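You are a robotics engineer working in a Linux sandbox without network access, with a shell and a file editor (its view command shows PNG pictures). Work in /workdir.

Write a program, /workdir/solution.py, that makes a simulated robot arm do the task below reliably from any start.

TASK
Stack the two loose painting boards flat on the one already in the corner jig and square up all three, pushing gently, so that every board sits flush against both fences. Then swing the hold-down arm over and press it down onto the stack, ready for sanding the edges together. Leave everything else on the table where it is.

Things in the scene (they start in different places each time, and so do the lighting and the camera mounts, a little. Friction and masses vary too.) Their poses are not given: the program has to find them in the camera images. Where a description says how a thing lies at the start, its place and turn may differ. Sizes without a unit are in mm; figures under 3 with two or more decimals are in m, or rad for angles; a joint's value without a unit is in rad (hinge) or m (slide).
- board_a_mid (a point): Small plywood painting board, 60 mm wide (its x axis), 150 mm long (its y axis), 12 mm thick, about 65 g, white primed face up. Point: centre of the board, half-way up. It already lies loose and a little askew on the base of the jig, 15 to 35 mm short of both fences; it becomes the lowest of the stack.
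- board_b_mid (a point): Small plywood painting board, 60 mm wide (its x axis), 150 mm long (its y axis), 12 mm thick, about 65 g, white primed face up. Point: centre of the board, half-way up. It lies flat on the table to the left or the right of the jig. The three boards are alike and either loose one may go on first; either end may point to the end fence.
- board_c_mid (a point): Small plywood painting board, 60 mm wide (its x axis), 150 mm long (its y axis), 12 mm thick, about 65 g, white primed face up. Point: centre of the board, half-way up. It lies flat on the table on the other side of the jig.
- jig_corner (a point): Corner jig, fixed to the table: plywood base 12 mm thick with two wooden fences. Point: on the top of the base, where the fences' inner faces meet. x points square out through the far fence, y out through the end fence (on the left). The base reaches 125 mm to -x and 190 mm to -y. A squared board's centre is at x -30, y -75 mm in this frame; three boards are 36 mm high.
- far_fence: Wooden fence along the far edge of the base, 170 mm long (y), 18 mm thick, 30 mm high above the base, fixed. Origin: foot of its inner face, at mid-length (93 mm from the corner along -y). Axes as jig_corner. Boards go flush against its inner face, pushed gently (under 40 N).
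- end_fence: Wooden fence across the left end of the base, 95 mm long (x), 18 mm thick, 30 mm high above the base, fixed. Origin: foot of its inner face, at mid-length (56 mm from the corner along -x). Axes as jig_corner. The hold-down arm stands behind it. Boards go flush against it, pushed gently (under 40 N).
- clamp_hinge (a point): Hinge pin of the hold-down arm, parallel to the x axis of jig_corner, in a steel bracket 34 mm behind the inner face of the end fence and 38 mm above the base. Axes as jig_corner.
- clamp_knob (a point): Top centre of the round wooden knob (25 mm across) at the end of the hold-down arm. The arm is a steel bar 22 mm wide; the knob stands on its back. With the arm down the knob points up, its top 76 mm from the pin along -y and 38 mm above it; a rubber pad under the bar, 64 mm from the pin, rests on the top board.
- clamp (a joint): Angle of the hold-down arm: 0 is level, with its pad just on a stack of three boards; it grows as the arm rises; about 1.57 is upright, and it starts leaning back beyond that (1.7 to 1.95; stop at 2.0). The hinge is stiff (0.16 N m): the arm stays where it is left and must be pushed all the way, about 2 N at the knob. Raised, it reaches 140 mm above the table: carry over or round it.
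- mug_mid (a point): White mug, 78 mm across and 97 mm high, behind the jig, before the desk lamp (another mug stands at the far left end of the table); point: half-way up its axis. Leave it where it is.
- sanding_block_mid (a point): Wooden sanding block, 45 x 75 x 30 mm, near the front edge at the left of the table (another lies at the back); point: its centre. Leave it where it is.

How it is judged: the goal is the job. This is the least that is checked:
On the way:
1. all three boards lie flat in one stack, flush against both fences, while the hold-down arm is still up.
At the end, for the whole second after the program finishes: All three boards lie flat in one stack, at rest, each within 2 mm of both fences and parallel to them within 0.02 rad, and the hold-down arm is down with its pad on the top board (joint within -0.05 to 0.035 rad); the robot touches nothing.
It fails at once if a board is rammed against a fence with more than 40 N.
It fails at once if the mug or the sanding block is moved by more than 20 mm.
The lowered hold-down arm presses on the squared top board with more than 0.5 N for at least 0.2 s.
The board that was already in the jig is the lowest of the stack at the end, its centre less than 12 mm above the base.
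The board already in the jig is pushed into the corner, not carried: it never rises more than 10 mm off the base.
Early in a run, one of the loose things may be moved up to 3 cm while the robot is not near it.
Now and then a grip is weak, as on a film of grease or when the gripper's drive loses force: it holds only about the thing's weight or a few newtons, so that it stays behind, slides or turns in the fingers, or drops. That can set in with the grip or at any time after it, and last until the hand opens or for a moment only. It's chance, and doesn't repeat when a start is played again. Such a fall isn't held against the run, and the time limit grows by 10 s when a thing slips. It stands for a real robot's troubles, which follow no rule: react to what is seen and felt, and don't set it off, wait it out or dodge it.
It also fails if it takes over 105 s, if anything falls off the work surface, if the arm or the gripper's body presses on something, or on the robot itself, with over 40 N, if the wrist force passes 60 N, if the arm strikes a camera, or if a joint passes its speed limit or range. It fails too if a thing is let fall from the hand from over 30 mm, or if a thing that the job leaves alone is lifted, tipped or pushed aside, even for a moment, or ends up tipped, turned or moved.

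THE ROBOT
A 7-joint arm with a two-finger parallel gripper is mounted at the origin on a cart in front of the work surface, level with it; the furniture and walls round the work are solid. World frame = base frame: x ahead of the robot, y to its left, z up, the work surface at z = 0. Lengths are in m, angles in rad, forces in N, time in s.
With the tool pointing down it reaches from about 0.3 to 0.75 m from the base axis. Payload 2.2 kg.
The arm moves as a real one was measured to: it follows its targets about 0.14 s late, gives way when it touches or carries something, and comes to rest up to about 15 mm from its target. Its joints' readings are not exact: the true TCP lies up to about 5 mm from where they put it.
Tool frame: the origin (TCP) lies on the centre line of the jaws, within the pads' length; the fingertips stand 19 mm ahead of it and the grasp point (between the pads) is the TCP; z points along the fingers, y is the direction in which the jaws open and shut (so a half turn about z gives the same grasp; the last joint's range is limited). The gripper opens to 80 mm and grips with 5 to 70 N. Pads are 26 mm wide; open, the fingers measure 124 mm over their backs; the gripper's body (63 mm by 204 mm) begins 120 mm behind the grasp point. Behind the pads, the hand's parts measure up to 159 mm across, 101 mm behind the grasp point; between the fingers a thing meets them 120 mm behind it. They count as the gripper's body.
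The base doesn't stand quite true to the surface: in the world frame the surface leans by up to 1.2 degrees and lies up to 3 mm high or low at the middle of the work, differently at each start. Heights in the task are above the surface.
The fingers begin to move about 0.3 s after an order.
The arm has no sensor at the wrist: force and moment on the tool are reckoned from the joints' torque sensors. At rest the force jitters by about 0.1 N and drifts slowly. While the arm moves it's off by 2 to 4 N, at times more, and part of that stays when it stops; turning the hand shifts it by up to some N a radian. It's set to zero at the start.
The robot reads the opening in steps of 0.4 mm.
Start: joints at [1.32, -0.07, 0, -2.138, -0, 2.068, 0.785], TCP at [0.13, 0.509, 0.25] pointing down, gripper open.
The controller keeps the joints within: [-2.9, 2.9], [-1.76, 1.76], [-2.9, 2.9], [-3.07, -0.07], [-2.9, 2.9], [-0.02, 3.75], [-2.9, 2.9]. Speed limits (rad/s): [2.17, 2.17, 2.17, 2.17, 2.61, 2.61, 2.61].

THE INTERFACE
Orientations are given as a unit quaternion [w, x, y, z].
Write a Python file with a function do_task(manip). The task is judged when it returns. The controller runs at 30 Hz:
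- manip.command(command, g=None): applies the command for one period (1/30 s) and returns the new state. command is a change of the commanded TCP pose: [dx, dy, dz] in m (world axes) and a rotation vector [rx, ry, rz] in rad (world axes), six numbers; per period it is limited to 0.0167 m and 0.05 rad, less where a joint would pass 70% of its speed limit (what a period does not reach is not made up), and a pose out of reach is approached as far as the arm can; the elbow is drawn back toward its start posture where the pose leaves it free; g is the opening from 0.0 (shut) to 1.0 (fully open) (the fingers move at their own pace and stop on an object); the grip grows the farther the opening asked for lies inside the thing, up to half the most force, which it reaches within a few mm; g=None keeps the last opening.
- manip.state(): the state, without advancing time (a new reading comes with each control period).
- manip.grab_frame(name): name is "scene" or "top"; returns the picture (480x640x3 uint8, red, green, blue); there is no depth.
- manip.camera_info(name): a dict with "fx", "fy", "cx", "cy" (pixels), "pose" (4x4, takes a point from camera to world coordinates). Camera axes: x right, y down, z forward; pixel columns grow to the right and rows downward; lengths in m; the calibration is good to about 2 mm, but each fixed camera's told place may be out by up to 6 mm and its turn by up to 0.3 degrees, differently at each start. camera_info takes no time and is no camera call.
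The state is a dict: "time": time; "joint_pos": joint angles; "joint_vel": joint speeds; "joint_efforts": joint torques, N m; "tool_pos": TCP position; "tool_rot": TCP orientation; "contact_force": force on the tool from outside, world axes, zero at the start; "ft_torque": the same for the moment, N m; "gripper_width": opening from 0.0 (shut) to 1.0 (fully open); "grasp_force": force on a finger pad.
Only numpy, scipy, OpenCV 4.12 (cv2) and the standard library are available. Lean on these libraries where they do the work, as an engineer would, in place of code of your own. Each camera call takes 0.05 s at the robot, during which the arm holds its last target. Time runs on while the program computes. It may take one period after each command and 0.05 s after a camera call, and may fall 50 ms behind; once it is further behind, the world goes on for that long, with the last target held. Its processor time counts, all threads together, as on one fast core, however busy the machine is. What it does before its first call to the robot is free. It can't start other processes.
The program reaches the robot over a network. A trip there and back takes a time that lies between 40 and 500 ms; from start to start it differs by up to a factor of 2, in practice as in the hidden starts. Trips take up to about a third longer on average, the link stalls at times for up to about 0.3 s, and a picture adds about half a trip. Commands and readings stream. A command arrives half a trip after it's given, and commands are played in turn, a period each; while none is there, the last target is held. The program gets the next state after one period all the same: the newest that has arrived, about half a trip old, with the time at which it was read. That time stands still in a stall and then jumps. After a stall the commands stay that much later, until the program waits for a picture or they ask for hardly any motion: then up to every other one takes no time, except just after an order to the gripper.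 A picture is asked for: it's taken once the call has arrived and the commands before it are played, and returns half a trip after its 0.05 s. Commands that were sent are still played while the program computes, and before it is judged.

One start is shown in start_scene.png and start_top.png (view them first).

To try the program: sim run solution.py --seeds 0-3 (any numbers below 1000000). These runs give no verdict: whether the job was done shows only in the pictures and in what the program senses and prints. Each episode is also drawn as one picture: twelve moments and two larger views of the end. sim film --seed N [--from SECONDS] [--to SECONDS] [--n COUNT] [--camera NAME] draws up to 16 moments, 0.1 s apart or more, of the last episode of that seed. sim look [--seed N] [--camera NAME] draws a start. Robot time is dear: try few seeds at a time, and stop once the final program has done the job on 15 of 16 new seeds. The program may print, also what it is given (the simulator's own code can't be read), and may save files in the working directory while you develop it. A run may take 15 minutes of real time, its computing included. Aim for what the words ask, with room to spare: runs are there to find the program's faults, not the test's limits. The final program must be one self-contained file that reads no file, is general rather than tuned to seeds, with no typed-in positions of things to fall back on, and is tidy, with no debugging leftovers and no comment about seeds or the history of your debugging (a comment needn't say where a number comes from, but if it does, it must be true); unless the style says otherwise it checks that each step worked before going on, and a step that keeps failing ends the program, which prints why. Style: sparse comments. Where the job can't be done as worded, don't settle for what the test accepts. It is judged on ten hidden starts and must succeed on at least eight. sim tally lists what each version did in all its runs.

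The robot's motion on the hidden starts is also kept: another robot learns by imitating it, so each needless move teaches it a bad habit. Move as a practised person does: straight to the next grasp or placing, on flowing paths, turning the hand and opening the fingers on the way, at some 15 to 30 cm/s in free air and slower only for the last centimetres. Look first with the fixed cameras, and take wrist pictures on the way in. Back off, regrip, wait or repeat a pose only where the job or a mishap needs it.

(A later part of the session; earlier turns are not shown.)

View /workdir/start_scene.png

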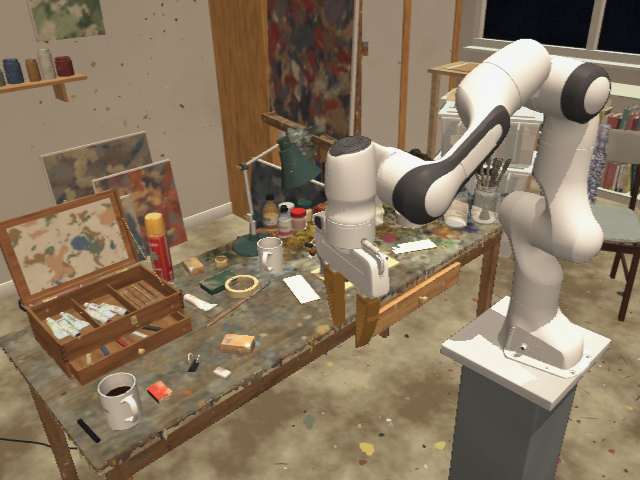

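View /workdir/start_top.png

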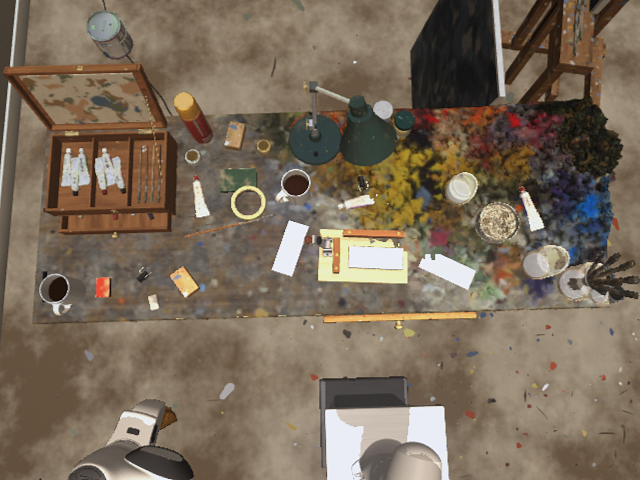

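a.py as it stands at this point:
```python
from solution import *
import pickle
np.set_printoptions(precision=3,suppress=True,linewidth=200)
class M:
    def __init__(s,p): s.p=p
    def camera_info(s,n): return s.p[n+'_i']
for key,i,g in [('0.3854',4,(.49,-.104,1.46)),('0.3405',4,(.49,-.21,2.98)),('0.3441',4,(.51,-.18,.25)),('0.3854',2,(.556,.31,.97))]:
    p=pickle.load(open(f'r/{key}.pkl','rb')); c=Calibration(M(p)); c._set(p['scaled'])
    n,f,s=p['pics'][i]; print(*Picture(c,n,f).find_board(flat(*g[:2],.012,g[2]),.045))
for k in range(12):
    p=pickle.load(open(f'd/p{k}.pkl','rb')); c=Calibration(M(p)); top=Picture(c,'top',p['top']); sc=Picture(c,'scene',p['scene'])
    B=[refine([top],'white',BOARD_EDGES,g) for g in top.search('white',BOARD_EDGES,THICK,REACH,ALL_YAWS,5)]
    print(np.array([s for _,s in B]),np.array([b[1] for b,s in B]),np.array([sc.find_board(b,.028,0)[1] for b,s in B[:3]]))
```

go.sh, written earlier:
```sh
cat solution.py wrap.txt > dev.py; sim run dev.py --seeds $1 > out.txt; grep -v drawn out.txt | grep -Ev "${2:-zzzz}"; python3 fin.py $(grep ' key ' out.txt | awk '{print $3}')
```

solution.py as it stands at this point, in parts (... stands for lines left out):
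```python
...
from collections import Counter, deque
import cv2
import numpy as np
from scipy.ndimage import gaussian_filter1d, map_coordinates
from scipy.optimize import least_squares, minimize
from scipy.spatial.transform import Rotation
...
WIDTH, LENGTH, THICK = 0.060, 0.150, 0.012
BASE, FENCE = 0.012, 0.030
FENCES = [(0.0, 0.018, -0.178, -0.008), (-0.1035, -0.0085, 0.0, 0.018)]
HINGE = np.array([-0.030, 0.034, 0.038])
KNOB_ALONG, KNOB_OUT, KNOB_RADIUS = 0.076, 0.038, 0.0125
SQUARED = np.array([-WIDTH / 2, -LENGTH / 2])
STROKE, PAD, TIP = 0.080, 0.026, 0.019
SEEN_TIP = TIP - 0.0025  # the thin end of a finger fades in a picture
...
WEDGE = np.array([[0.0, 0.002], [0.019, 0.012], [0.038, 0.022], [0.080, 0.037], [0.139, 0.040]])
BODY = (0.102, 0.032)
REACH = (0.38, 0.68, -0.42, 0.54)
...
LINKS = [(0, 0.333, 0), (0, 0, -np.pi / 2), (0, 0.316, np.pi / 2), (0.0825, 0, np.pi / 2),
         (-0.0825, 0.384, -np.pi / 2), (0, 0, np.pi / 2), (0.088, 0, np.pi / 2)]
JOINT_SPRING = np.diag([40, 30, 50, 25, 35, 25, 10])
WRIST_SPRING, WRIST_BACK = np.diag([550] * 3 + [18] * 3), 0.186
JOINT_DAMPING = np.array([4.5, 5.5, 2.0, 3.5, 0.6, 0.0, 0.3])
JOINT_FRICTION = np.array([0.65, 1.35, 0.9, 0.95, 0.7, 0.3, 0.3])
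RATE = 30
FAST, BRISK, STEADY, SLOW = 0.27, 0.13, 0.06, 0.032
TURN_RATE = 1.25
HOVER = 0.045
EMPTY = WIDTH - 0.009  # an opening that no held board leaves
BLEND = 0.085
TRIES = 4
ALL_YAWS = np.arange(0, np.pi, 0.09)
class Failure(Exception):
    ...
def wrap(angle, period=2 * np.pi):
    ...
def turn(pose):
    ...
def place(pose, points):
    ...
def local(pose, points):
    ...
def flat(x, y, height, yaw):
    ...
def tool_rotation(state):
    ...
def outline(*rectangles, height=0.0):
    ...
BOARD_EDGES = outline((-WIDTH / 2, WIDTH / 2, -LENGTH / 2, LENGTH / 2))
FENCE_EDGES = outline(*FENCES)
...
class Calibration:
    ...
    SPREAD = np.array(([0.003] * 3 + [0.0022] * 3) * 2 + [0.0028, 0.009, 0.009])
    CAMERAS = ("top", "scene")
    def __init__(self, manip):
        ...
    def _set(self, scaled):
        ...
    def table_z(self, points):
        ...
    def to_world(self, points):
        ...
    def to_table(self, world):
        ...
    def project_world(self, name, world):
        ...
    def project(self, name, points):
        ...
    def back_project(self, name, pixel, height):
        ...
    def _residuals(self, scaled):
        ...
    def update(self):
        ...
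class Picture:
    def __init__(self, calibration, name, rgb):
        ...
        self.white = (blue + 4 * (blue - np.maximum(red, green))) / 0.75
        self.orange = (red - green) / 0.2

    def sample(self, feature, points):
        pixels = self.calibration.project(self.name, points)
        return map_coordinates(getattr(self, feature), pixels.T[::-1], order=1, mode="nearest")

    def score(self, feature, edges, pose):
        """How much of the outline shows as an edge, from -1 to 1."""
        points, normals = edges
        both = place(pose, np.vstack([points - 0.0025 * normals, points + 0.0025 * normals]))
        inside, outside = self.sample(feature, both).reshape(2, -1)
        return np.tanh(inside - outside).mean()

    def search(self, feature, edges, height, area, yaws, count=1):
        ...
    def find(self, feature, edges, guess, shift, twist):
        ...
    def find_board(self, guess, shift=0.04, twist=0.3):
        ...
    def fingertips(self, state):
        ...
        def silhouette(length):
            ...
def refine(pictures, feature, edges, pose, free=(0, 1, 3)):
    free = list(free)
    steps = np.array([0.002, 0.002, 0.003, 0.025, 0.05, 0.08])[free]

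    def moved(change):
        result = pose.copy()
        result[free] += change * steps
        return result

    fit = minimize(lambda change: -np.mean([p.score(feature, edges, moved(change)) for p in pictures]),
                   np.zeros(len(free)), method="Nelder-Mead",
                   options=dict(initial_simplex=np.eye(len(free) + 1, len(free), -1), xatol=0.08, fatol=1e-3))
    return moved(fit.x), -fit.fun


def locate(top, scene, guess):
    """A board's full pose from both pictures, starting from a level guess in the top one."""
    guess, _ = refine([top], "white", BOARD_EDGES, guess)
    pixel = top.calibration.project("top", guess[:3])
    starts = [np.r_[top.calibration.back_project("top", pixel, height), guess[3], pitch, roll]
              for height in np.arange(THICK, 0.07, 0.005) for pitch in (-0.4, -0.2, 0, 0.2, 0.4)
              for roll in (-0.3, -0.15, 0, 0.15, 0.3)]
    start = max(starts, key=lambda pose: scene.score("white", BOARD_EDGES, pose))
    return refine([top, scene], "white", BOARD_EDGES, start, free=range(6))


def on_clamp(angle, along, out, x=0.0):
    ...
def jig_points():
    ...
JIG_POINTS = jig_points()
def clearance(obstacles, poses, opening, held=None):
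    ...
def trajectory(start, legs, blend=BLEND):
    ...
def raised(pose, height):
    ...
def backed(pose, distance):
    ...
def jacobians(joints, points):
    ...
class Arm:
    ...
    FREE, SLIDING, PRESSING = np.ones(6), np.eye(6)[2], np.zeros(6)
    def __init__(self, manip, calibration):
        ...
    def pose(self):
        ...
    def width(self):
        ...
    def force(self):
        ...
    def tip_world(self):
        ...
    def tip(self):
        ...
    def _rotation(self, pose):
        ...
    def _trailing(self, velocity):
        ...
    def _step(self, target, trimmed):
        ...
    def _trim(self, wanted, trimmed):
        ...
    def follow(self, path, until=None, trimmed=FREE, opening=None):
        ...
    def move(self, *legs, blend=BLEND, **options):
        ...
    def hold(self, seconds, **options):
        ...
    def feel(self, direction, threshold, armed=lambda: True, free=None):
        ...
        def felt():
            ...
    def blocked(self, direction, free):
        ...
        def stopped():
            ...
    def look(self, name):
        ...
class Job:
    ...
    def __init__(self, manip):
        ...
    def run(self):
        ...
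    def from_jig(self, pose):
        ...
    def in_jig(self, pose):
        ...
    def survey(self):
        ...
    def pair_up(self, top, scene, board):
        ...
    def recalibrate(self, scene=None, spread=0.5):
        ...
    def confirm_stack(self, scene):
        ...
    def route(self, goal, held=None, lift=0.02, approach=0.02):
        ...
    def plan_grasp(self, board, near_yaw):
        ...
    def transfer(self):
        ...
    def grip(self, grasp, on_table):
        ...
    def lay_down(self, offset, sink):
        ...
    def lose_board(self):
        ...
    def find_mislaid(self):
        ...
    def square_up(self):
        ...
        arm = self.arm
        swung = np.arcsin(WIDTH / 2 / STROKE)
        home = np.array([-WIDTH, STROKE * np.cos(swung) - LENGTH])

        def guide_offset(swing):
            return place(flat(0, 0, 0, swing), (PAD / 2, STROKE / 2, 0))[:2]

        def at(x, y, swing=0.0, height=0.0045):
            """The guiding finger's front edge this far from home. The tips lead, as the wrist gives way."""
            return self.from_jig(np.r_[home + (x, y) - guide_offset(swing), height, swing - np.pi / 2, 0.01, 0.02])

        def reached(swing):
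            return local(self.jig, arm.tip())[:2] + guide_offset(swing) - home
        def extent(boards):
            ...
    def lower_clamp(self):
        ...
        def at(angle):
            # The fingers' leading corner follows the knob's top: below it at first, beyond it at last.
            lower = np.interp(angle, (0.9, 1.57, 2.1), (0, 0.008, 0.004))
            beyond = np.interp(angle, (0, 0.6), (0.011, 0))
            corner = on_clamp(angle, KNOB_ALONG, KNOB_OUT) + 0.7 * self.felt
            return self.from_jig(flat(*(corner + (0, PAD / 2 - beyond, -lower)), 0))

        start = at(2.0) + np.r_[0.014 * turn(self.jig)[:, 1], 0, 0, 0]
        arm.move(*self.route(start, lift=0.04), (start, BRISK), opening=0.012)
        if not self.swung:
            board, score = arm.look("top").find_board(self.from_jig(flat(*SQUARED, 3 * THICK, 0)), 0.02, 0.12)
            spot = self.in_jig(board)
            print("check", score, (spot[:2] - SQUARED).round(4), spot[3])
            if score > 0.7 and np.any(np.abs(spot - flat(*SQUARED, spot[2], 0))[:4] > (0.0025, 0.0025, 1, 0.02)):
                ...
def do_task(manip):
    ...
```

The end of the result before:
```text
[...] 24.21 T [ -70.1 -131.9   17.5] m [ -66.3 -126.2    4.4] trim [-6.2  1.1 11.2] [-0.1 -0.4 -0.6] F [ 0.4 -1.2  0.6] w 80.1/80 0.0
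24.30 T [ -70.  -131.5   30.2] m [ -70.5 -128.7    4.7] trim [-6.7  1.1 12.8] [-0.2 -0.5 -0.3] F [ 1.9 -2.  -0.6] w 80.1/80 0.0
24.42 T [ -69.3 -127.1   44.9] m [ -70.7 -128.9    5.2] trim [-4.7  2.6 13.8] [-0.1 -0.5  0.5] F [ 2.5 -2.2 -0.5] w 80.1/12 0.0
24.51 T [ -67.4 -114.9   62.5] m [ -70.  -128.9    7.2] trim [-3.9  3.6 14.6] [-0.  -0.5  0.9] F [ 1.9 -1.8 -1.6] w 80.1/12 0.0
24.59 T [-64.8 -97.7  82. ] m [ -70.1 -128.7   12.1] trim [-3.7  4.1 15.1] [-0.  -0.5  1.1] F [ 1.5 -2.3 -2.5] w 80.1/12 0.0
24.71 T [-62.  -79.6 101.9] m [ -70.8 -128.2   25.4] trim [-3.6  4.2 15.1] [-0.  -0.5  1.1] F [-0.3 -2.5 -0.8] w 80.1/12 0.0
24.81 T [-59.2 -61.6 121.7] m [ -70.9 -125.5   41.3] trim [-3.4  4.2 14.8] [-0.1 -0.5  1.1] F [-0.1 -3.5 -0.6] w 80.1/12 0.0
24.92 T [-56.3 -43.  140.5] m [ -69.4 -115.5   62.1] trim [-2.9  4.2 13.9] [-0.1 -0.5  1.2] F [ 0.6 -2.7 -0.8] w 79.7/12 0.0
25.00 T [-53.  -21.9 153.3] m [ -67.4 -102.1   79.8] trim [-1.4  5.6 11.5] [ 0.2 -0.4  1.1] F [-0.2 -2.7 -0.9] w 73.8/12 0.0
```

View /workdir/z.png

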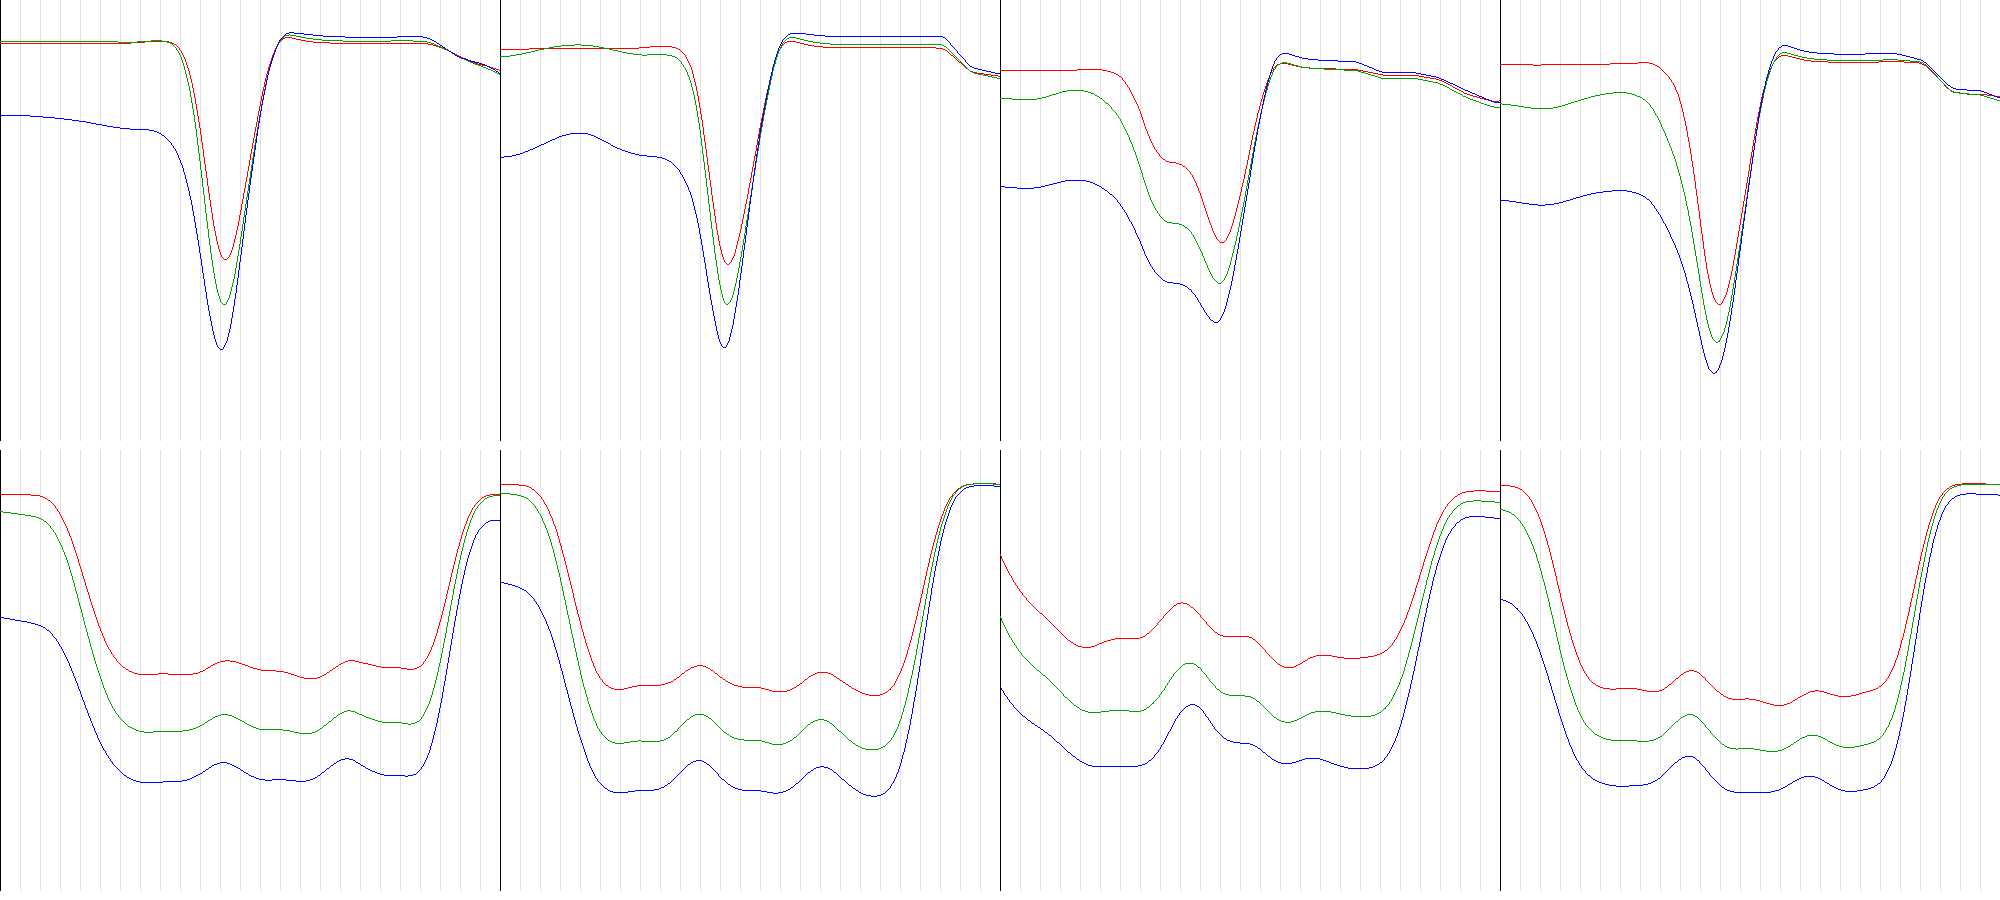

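```bash
cd /workdir; cat > a.py <<'E'
from solution import *
import pickle,glob
np.set_printoptions(precision=4,suppress=True,linewidth=200)
class M:
    def __init__(s,p): s.p=p
    def camera_info(s,n): return s.p[n+'_i']
P,N=outline((-0.125,0.022,-0.190,0.055)); k=N[:,0]<0; E=(P[k],N[k])
for key in ('0.3854','0.3441','0.3715','0.3553'):
    p=pickle.load(open(f'r/{key}.pkl','rb')); c=Calibration(M(p)); c._set(p['scaled'])
    top=Picture(c,'top',p['pics'][0][1]); top.light=top.log[...,1]/0.6
    b,s=Picture(c,'top',p['pics'][-3][1]).find_board(np.r_[place(p['jig'],(*SQUARED,.036)),p['jig'][3:]],.01,0)
    e,s=refine([top],'light',E,p['jig'],free=(0,3))
    print(key,p['jig'][3]-b[3],e[3]-b[3],local(p['jig'],e[:3]),s)
for k in range(12):
    p=pickle.load(open(f'd/p{k}.pkl','rb')); c=Calibration(M(p)); top=Picture(c,'top',p['top']); top.light=top.log[...,1]/0.6
    j,s=refine([top],'orange',FENCE_EDGES,top.search('orange',FENCE_EDGES,BASE,REACH,np.arange(-.48,.5,.06))[0])
    e,s2=refine([top],'light',E,j,free=(0,3)); print(round(s,2),round(s2,2),round(e[3]-j[3],4),local(j,e[:3]))
E
python3 a.py
```

```text
0.3854 -0.01144189120894909 -0.014944546238245954 [-0. -0.  0.] 0.7928910255432129
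0.3441 -0.017998484549291496 -0.016038111624486803 [0.0003 0.     0.    ] 0.7764085531234741
0.3715 0.005898664045388503 0.006357953596169752 [-0.0007 -0.      0.    ] 0.7480234503746033
0.3553 0.0023414429259002584 -0.0035453978944122444 [0.0004 0.     0.    ] 0.8034622669219971
0.91 0.75 -0.0018 [ 0.0001 -0.      0.    ]
0.86 0.7 0.003 [-0.0003 -0.      0.    ]
0.87 0.78 -0.0037 [-0.0001 -0.      0.    ]
0.85 0.77 -0.0012 [ 0.0004 -0.      0.    ]
0.93 0.78 -0.0014 [0.0004 0.     0.    ]
0.92 0.79 -0.0043 [-0.0001 -0.      0.    ]
0.72 0.75 0.0003 [-0.0011 -0.0001  0.    ]
0.85 0.8 -0.0083 [0.0005 0.     0.    ]
0.9 0.81 -0.0034 [-0.0007  0.0001  0.    ]
0.89 0.79 -0.0002 [-0.0004  0.      0.    ]
0.83 0.59 -0.0014 [ 0.0002 -0.      0.    ]
0.8 0.78 -0.0015 [0.0002 0.     0.    ]
```

```bash
cd /workdir; python3 - <<'E'
s=open('solution.py').read()
def rep(a,b):
    global s
    assert s.count(a)==1,a
    s=s.replace(a,b)
rep("def score(self, feature, edges, pose):","def score(self, feature, edges, pose, span=0.0025, gain=1.0):")
rep("points - 0.0025 * normals, points + 0.0025 * normals","points - span * normals, points + span * normals")
rep("np.tanh(inside - outside).mean()","np.tanh(gain * (inside - outside)).mean()")
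a=s.index("    fit = minimize("); b=s.index("def locate")
s=s[:a]+'''    def score(change, *sharpness):
        return np.mean([picture.score(feature, edges, moved(change), *sharpness) for picture in pictures])

    fit = minimize(lambda change: -score(change, 0.0015, 0.5), np.zeros(len(free)), method="Nelder-Mead",
                   options=dict(initial_simplex=np.eye(len(free) + 1, len(free), -1), xatol=0.05, fatol=1e-3))
    return moved(fit.x), score(fit.x)


'''+s[b:]
rep("height=0.0045","height=0.0055"); rep("np.pi / 2, 0.01, 0.02]","np.pi / 2, 0.0, 0.027]")
open('solution.py','w').write(s)
E
cat > a.py <<'E'
from solution import *
import pickle,glob
np.set_printoptions(precision=4,suppress=True,linewidth=200)
class M:
    def __init__(s,p): s.p=p
    def camera_info(s,n): return s.p[n+'_i']
for key in ('0.3854','0.3441','0.3715','0.3553','0.3405'):
    p=pickle.load(open(f'r/{key}.pkl','rb')); c=Calibration(M(p)); c._set(p['scaled'])
    j,s=refine([Picture(c,'top',p['pics'][0][1])],'orange',FENCE_EDGES,p['jig'])
    for i in (-3,-2):
        b,s=Picture(c,'top',p['pics'][i][1]).find_board(np.r_[place(p['jig'],(*SQUARED,.036)),p['jig'][3:]],.01,0.06)
        print(key,(local(j,b[:3])[:2]-SQUARED)*1e3,round(b[3]-j[3],4),s)
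E
python3 a.py
```

```text
0.3854 [-0.3122  0.35  ] -0.0024 0.9956643
0.3854 [-0.2355  0.3546] -0.0043 0.9473129
0.3441 [-0.7659 -0.4692] 0.0029 0.9952208
0.3441 [-0.7842 -0.5109] -0.0 0.9424143
0.3715 [-0.606  -0.3658] -0.0011 0.9970511
0.3715 [-0.567  -0.4684] -0.0035 0.9458248
0.3553 [-1.0434 -0.6207] -0.0033 0.9986579
0.3553 [-1.0244 -0.6887] -0.0044 0.950275
0.3405 [-1.2335 -0.3813] 0.0016 0.995367
0.3405 [-1.3089 -0.5141] 0.0032 0.94625926
```

```bash
cd /workdir; sed -i 's/(0.0025, 0.0025, 1, 0.02)/(0.002, 0.002, 1, 0.015)/' solution.py; sh go.sh 8-13 ' (first|down|next|start) |printed'
```

View /workdir/z.png

```text
seed 8: ran (43.19 s, 0.48 s of it while the program computed)
  peaks (forces smoothed over 0.04 s; joint_speed as a share of its limit): {'wrist_N': 13.1, 'joint_speed': 0.53}
    3.2 hover [-0.0004 -0.0001  0.     -0.0035  0.      0.    ] 0.7034039
    4.4 touch True [-0.001  -0.0004  0.0013]
    5.2 grip 0.0571 34.99572962522507 [ 0.0006 -0.0003  0.001 ]
    8.8 laid [ 0.0005 -0.0014 -0.0002] [ 0.9 -1.1  0.5] 0.0 0.0011
    11.3 hover [0.0009 0.0002 0.     0.0008 0.     0.    ] 0.473002
    11.3 stack [-0.053  -0.0988  0.024   0.0343  0.      0.    ] [-0.0525 -0.1001  0.024   0.0335  0.      0.    ] 0.979638
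    12.6 touch True [ 0.0002  0.0004 -0.    ]
    13.4 grip 0.0571 35.01201801108607 [0.0007 0.0006 0.0009]
    14.3 the board slipped out of the fingers
    16.4 candidate [ 0.577  0.079  0.035  0.149 -0.017  0.   ] 0.9699208
    16.4 candidate [ 0.586  0.028  0.034  0.174 -0.023  0.035] 0.5568234
    16.4 candidate [ 0.527 -0.171  0.011  2.809 -0.017  0.   ] 0.70130527
    16.4 candidate [ 0.67   0.127  0.037  0.007  0.277 -0.255] 0.40733212
    18.8 hover [-0.009  -0.026   0.     -0.0004  0.      0.    ] 0.3183788
    18.8 stack [-0.053  -0.0988  0.024   0.0343  0.      0.    ] [-0.0526 -0.1     0.024   0.0333  0.      0.    ] 0.978954
    20.1 touch True [-0.002   0.0012 -0.0009]
    20.9 grip 0.0559 34.99560043215752 [ 0.0003 -0.0004  0.0022]
    23.6 laid [-0.0032 -0.0018  0.0001] [1.  0.7 0.8] 0.0 0.0017
    25.8 stack [-0.053  -0.0988  0.036   0.0343  0.      0.    ] [-0.0547 -0.0972  0.036   0.0437  0.      0.    ] 0.7175811
    28.0 x [-0.0005  0.019 ] 0.0063 [ 6.7 -0.4 -2.9] [ 0.16 -0.65  0.46]
    30.6 y [-0.0014  0.0021] 0.0035 [ 2.3  7.2 -0.1] [ 0.64 -1.3  -0.84]
    31.5 both [-0.0006  0.0018] 0.0043 [6.3 4.4 0.6] [ 0.23 -0.03 -0.99]
    34.5 check 0.995516 [-0.0007  0.0005] 0.0003180381418599332
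    38.0 clamp True [ 0.0031  0.0027 -0.0057] [-2.25257962 -0.22794033 10.45801122]
    39.0 END
    41.8 FINAL 0 0.94 [-0.8  0.7] 0.005
    41.8 key 0.3522
seed 9: ran (39.19 s, 0.19 s of it while the program computed)
  peaks (forces smoothed over 0.04 s; joint_speed as a share of its limit): {'wrist_N': 15.48, 'joint_speed': 0.62}
    3.0 hover [-0.0013  0.      0.      0.0109  0.      0.    ] 0.88266474
    4.1 touch True [-0.0011 -0.0002  0.002 ]
    4.8 grip 0.0571 34.98911753296852 [ 0.0008 -0.001   0.0014]
    8.2 laid [ 0.0001 -0.0022  0.0011] [-1.3  0.1 -1. ] 0.0 0.0016
    10.1 hover [0.0001 0.0008 0.     0.0012 0.     0.    ] 0.85112417
    10.1 stack [-0.053  -0.0924  0.024   0.148   0.      0.    ] [-0.0537 -0.0937  0.024   0.1546  0.      0.    ] 0.98749226
    11.1 touch True [-0.0014  0.0016  0.0039]
    11.8 grip 0.0571 35.01648634672165 [ 0.0006 -0.      0.001 ]
    14.3 laid [ 0.0012  0.0003 -0.0001] [ 0.3  0.5 -1.9] 0.0 0.0017
    16.6 stack [-0.053  -0.0924  0.036   0.148   0.      0.    ] [-0.0524 -0.0897  0.036   0.1479  0.      0.    ] 0.7081
    19.1 x [0.0016 0.0245] 0.0063 [ 7.5  1.8 -2.6] [ 0.43 -0.28  0.35]
    20.8 y [-0.0015 -0.0226] 0.0041 [ 3.   6.9 -2. ] [ 0.49 -1.38 -1.69]
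    21.7 both [ 0.002  -0.0137] 0.0042 [ 6.7 -0.4 -1.1] [ 0.64 -0.04 -0.49]
    22.1 the stack was not felt to reach the corner
    23.5 stack [-0.03   -0.0887  0.036   0.      0.      0.    ] [-0.0329 -0.0804  0.036  -0.0037  0.      0.    ] 0.70152205
    25.3 x [0.0025 0.0281] 0.0076 [ 7.  -0.5 -3.8] [ 0.3  -0.66  0.06]
    27.5 y [ 0.0021 -0.0038] 0.0039 [ 2.1  9.5 -1.9] [ 0.41 -1.41 -1.02]
    28.5 both [ 0.0028 -0.0046] 0.0043 [ 5.9  2.5 -2. ] [ 0.28  0.09 -0.66]
    31.3 check 0.9834893 [-0.0005 -0.0003] 0.0010274293164329595
    34.4 clamp True [ 0.0018  0.0019 -0.0031] [-3.81357834 -0.80280013  8.13667016]
    35.3 END
    37.8 FINAL 0 0.93 [-0.4 -0.2] -0.0004
    37.8 key 0.3601
seed 10: ran (35.03 s, 0.07 s of it while the program computed)
  peaks (forces smoothed over 0.04 s; joint_speed as a share of its limit): {'wrist_N': 10.89, 'joint_speed': 0.66}
    3.2 hover [-0.0001 -0.0008  0.      0.0118  0.      0.    ] 0.8503342
    4.4 touch True [-0.0022  0.0019  0.0009]
    5.3 grip 0.0571 34.962493119344344 [ 0.0032 -0.0036  0.0015]
    8.9 laid [-0.0003 -0.002  -0.0007] [-0.9 -1.3  1.2] 0.0 0.0016
    10.9 hover [-0.0003  0.0007  0.      0.0014  0.      0.    ] 0.63593787
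    10.9 stack [-0.0574 -0.0989  0.024   0.1566  0.      0.    ] [-0.0587 -0.1003  0.024   0.1344  0.      0.    ] 0.9673116
    12.1 touch True [ 0.0005  0.0007 -0.0004]
    12.9 grip 0.0571 34.996874928474426 [ 0.     -0.0016  0.0014]
    15.6 laid [-0.0027  0.0012  0.0003] [-0.9 -0.4 -0.4] 0.0 0.0014
    17.9 stack [-0.0574 -0.0989  0.036   0.1566  0.      0.    ] [-0.0591 -0.0943  0.036   0.147   0.      0.    ] 0.7053491
    20.3 x [-0.0006  0.0204] 0.0066 [ 6.7 -1.2 -5.3] [ 0.23 -0.51  0.2 ]
    22.8 y [-0.0019  0.0017] 0.0035 [2.8 8.4 0.8] [ 0.33 -1.27 -1.32]
    23.8 both [-0.001   0.0012] 0.0043 [6. 3. 1.] [ 0.22  0.21 -1.19]
    26.8 check 0.9983757 [ 0.     -0.0006] 0.0001541757039866809
    29.9 clamp True [ 0.002   0.0034 -0.0031] [-3.99080342 -1.58801838  9.94570907]
    30.9 END
    33.6 FINAL 0 0.95 [-0.1 -0.7] 0.0037
    33.6 key 0.3755
seed 11: ran (35.47 s, 0.15 s of it while the program computed)
  peaks (forces smoothed over 0.04 s; joint_speed as a share of its limit): {'wrist_N': 12.53, 'joint_speed': 0.5}
    3.3 hover [-0.0006  0.0006  0.      0.0076  0.      0.    ] 0.8230584
    4.6 touch True [-0.0007  0.0016 -0.0018]
    5.5 grip 0.0571 34.99950349330902 [ 0.0014 -0.0035  0.0009]
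    9.2 laid [-0.0017 -0.0021 -0.0004] [-0.9 -1.1  0.3] 0.0 0.0007
    11.4 hover [ 0.0004  0.0008  0.     -0.0061  0.      0.    ] 0.75393194
    11.4 stack [-0.053  -0.0988  0.024   0.1055  0.      0.    ] [-0.0548 -0.1032  0.024   0.1066  0.      0.    ] 0.96784294
    12.8 touch True [ 0.0009  0.0006 -0.0013]
    13.6 grip 0.0575 34.899702966213226 [ 0.0007 -0.001   0.0012]
    16.4 laid [ 0.0005 -0.0017  0.0004] [-0.   0.4  0.4] 0.0 0.001
    18.8 stack [-0.053  -0.0988  0.036   0.1055  0.      0.    ] [-0.0523 -0.0968  0.036   0.1283  0.      0.    ] 0.7725915
    21.2 x [0.0029 0.0219] 0.0063 [ 7.2 -1.2 -4.1] [-0.06 -0.71 -0.18]
    23.5 y [ 0.0008 -0.0015] 0.005 [1.2 6.5 0.7] [ 0.21 -1.22 -0.39]
    24.4 both [ 0.0033 -0.002 ] 0.0046 [ 7.   2.9 -2.7] [-0.47 -0.07 -0.38]
    27.4 check 0.99891675 [-0.001  -0.0007] -0.0005058792363967779
    30.4 clamp True [ 0.0012  0.0037 -0.0022] [-3.73754027 -0.50572898 11.1659156 ]
    31.4 END
    34.1 FINAL 0 0.95 [-1.1 -0.7] 0.0008
    34.1 key 0.3337
seed 12: ran (41.78 s, 0.1 s of it while the program computed)
  peaks (forces smoothed over 0.04 s; joint_speed as a share of its limit): {'wrist_N': 16.2, 'joint_speed': 0.54}
    3.2 hover [-0.0011 -0.0002  0.      0.002   0.      0.    ] 0.8415603
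    4.4 touch True [-0.0008 -0.0001 -0.0005]
    5.3 grip 0.0571 34.99116092920303 [0.0006 0.     0.0012]
    8.7 laid [-0.0012 -0.0015  0.0015] [-1.5 -0.7  0.7] 0.0 0.0011
    11.1 hover [ 0.0005  0.0007  0.     -0.0063  0.      0.    ] 0.7826934
    11.1 stack [-0.0546 -0.0997  0.024   0.0852  0.      0.    ] [-0.0528 -0.1052  0.024   0.0791  0.      0.    ] 0.97840536
    12.3 touch True [-0.0004  0.0008  0.0016]
    13.2 grip 0.0571 34.98405039310455 [0.001  0.0001 0.0008]
    16.2 laid [ 0.0021 -0.0007  0.001 ] [-1.3  1.4  1.3] 0.0 0.001
    18.5 stack [-0.0546 -0.0997  0.036   0.0852  0.      0.    ] [-0.0495 -0.0997  0.036   0.0801  0.      0.    ] 0.681258
    20.9 x [-0.0004  0.0176] 0.0074 [ 7.9  0.9 -2.3] [ 0.23 -0.26  0.4 ]
    22.7 y [-0.0031 -0.0258] 0.0033 [3.9 6.6 0.2] [ 0.31 -1.35 -1.03]
    23.7 both [ 0.0003 -0.0112] 0.004 [ 6.6 -3.4 -0. ] [ 0.32 -0.02  0.13]
    24.1 the stack was not felt to reach the corner
    25.5 stack [-0.03   -0.0862  0.036   0.      0.      0.    ] [-0.0307 -0.0803  0.036   0.004   0.      0.    ] 0.7466108
    27.5 x [0.0002 0.0304] 0.0075 [ 7.2 -1.8 -2.6] [0.03 0.03 0.17]
    29.6 y [-0.0003 -0.0026] 0.0041 [0.9 6.5 2.3] [ 0.83 -1.46 -0.76]
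    30.5 both [ 0.0004 -0.003 ] 0.0042 [ 6.5  2.2 -0.2] [ 0.51  0.04 -0.76]
    33.6 check 0.9960695 [-0.0014 -0.0005] 0.0005210105924806641
    36.6 clamp True [ 0.0017  0.0022 -0.0016] [-3.43812864  0.00680894  9.47101596]
    37.6 END
    40.4 FINAL 0 0.94 [-1.5 -0.6] 0.005
    40.4 key 0.3295
seed 13: ran (35.21 s, 0.08 s of it while the program computed)
  peaks (forces smoothed over 0.04 s; joint_speed as a share of its limit): {'wrist_N': 11.84, 'joint_speed': 0.57}
    3.0 hover [-0.0003 -0.0001  0.      0.0119  0.      0.    ] 0.7661683
    4.2 touch True [-0.0019  0.0012  0.0016]
    5.0 grip 0.0571 35.006249205735 [ 0.0028 -0.0034  0.0007]
    8.6 laid [ 0.0001 -0.0017  0.0003] [0.9 0.1 0.8] 0.0 0.0009
    10.8 hover [ 0.0003  0.0012  0.     -0.0026  0.      0.    ] 0.796874
    10.8 stack [-0.0612 -0.0923  0.024  -0.0368  0.      0.    ] [-0.0608 -0.0947  0.024  -0.0462  0.      0.    ] 0.98000413
    12.0 touch True [0.0008 0.0005 0.001 ]
    12.9 grip 0.0571 35.00623404979706 [ 0.0001 -0.0001  0.0015]
    15.8 laid [-0.003  -0.0022  0.0006] [ 0.6  1.2 -0.1] 0.0 0.0016
    18.3 stack [-0.0612 -0.0923  0.036  -0.0368  0.      0.    ] [-0.0643 -0.0928  0.036  -0.0455  0.      0.    ] 0.75802517
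    20.8 x [0.0008 0.0254] 0.0065 [ 8.   0.8 -6. ] [ 0.35 -0.28 -0.92]
    23.2 y [-0.0023 -0.0004] 0.0048 [0.2 6.6 1.9] [ 0.89 -1.51 -0.98]
    24.2 both [ 0.0008 -0.0003] 0.0044 [5.4 4.4 0.7] [ 0.27 -0.54 -1.51]
    27.3 check 0.9973045 [-0.0001 -0.0005] 0.004241135906112081
    30.4 clamp True [ 0.0015  0.005  -0.0035] [-1.8328565  -0.77302499 10.84101059]
    31.4 END
    33.8 FINAL 0 0.95 [-0.1 -0.5] 0.0018
    33.8 key 0.3835
6 run
```

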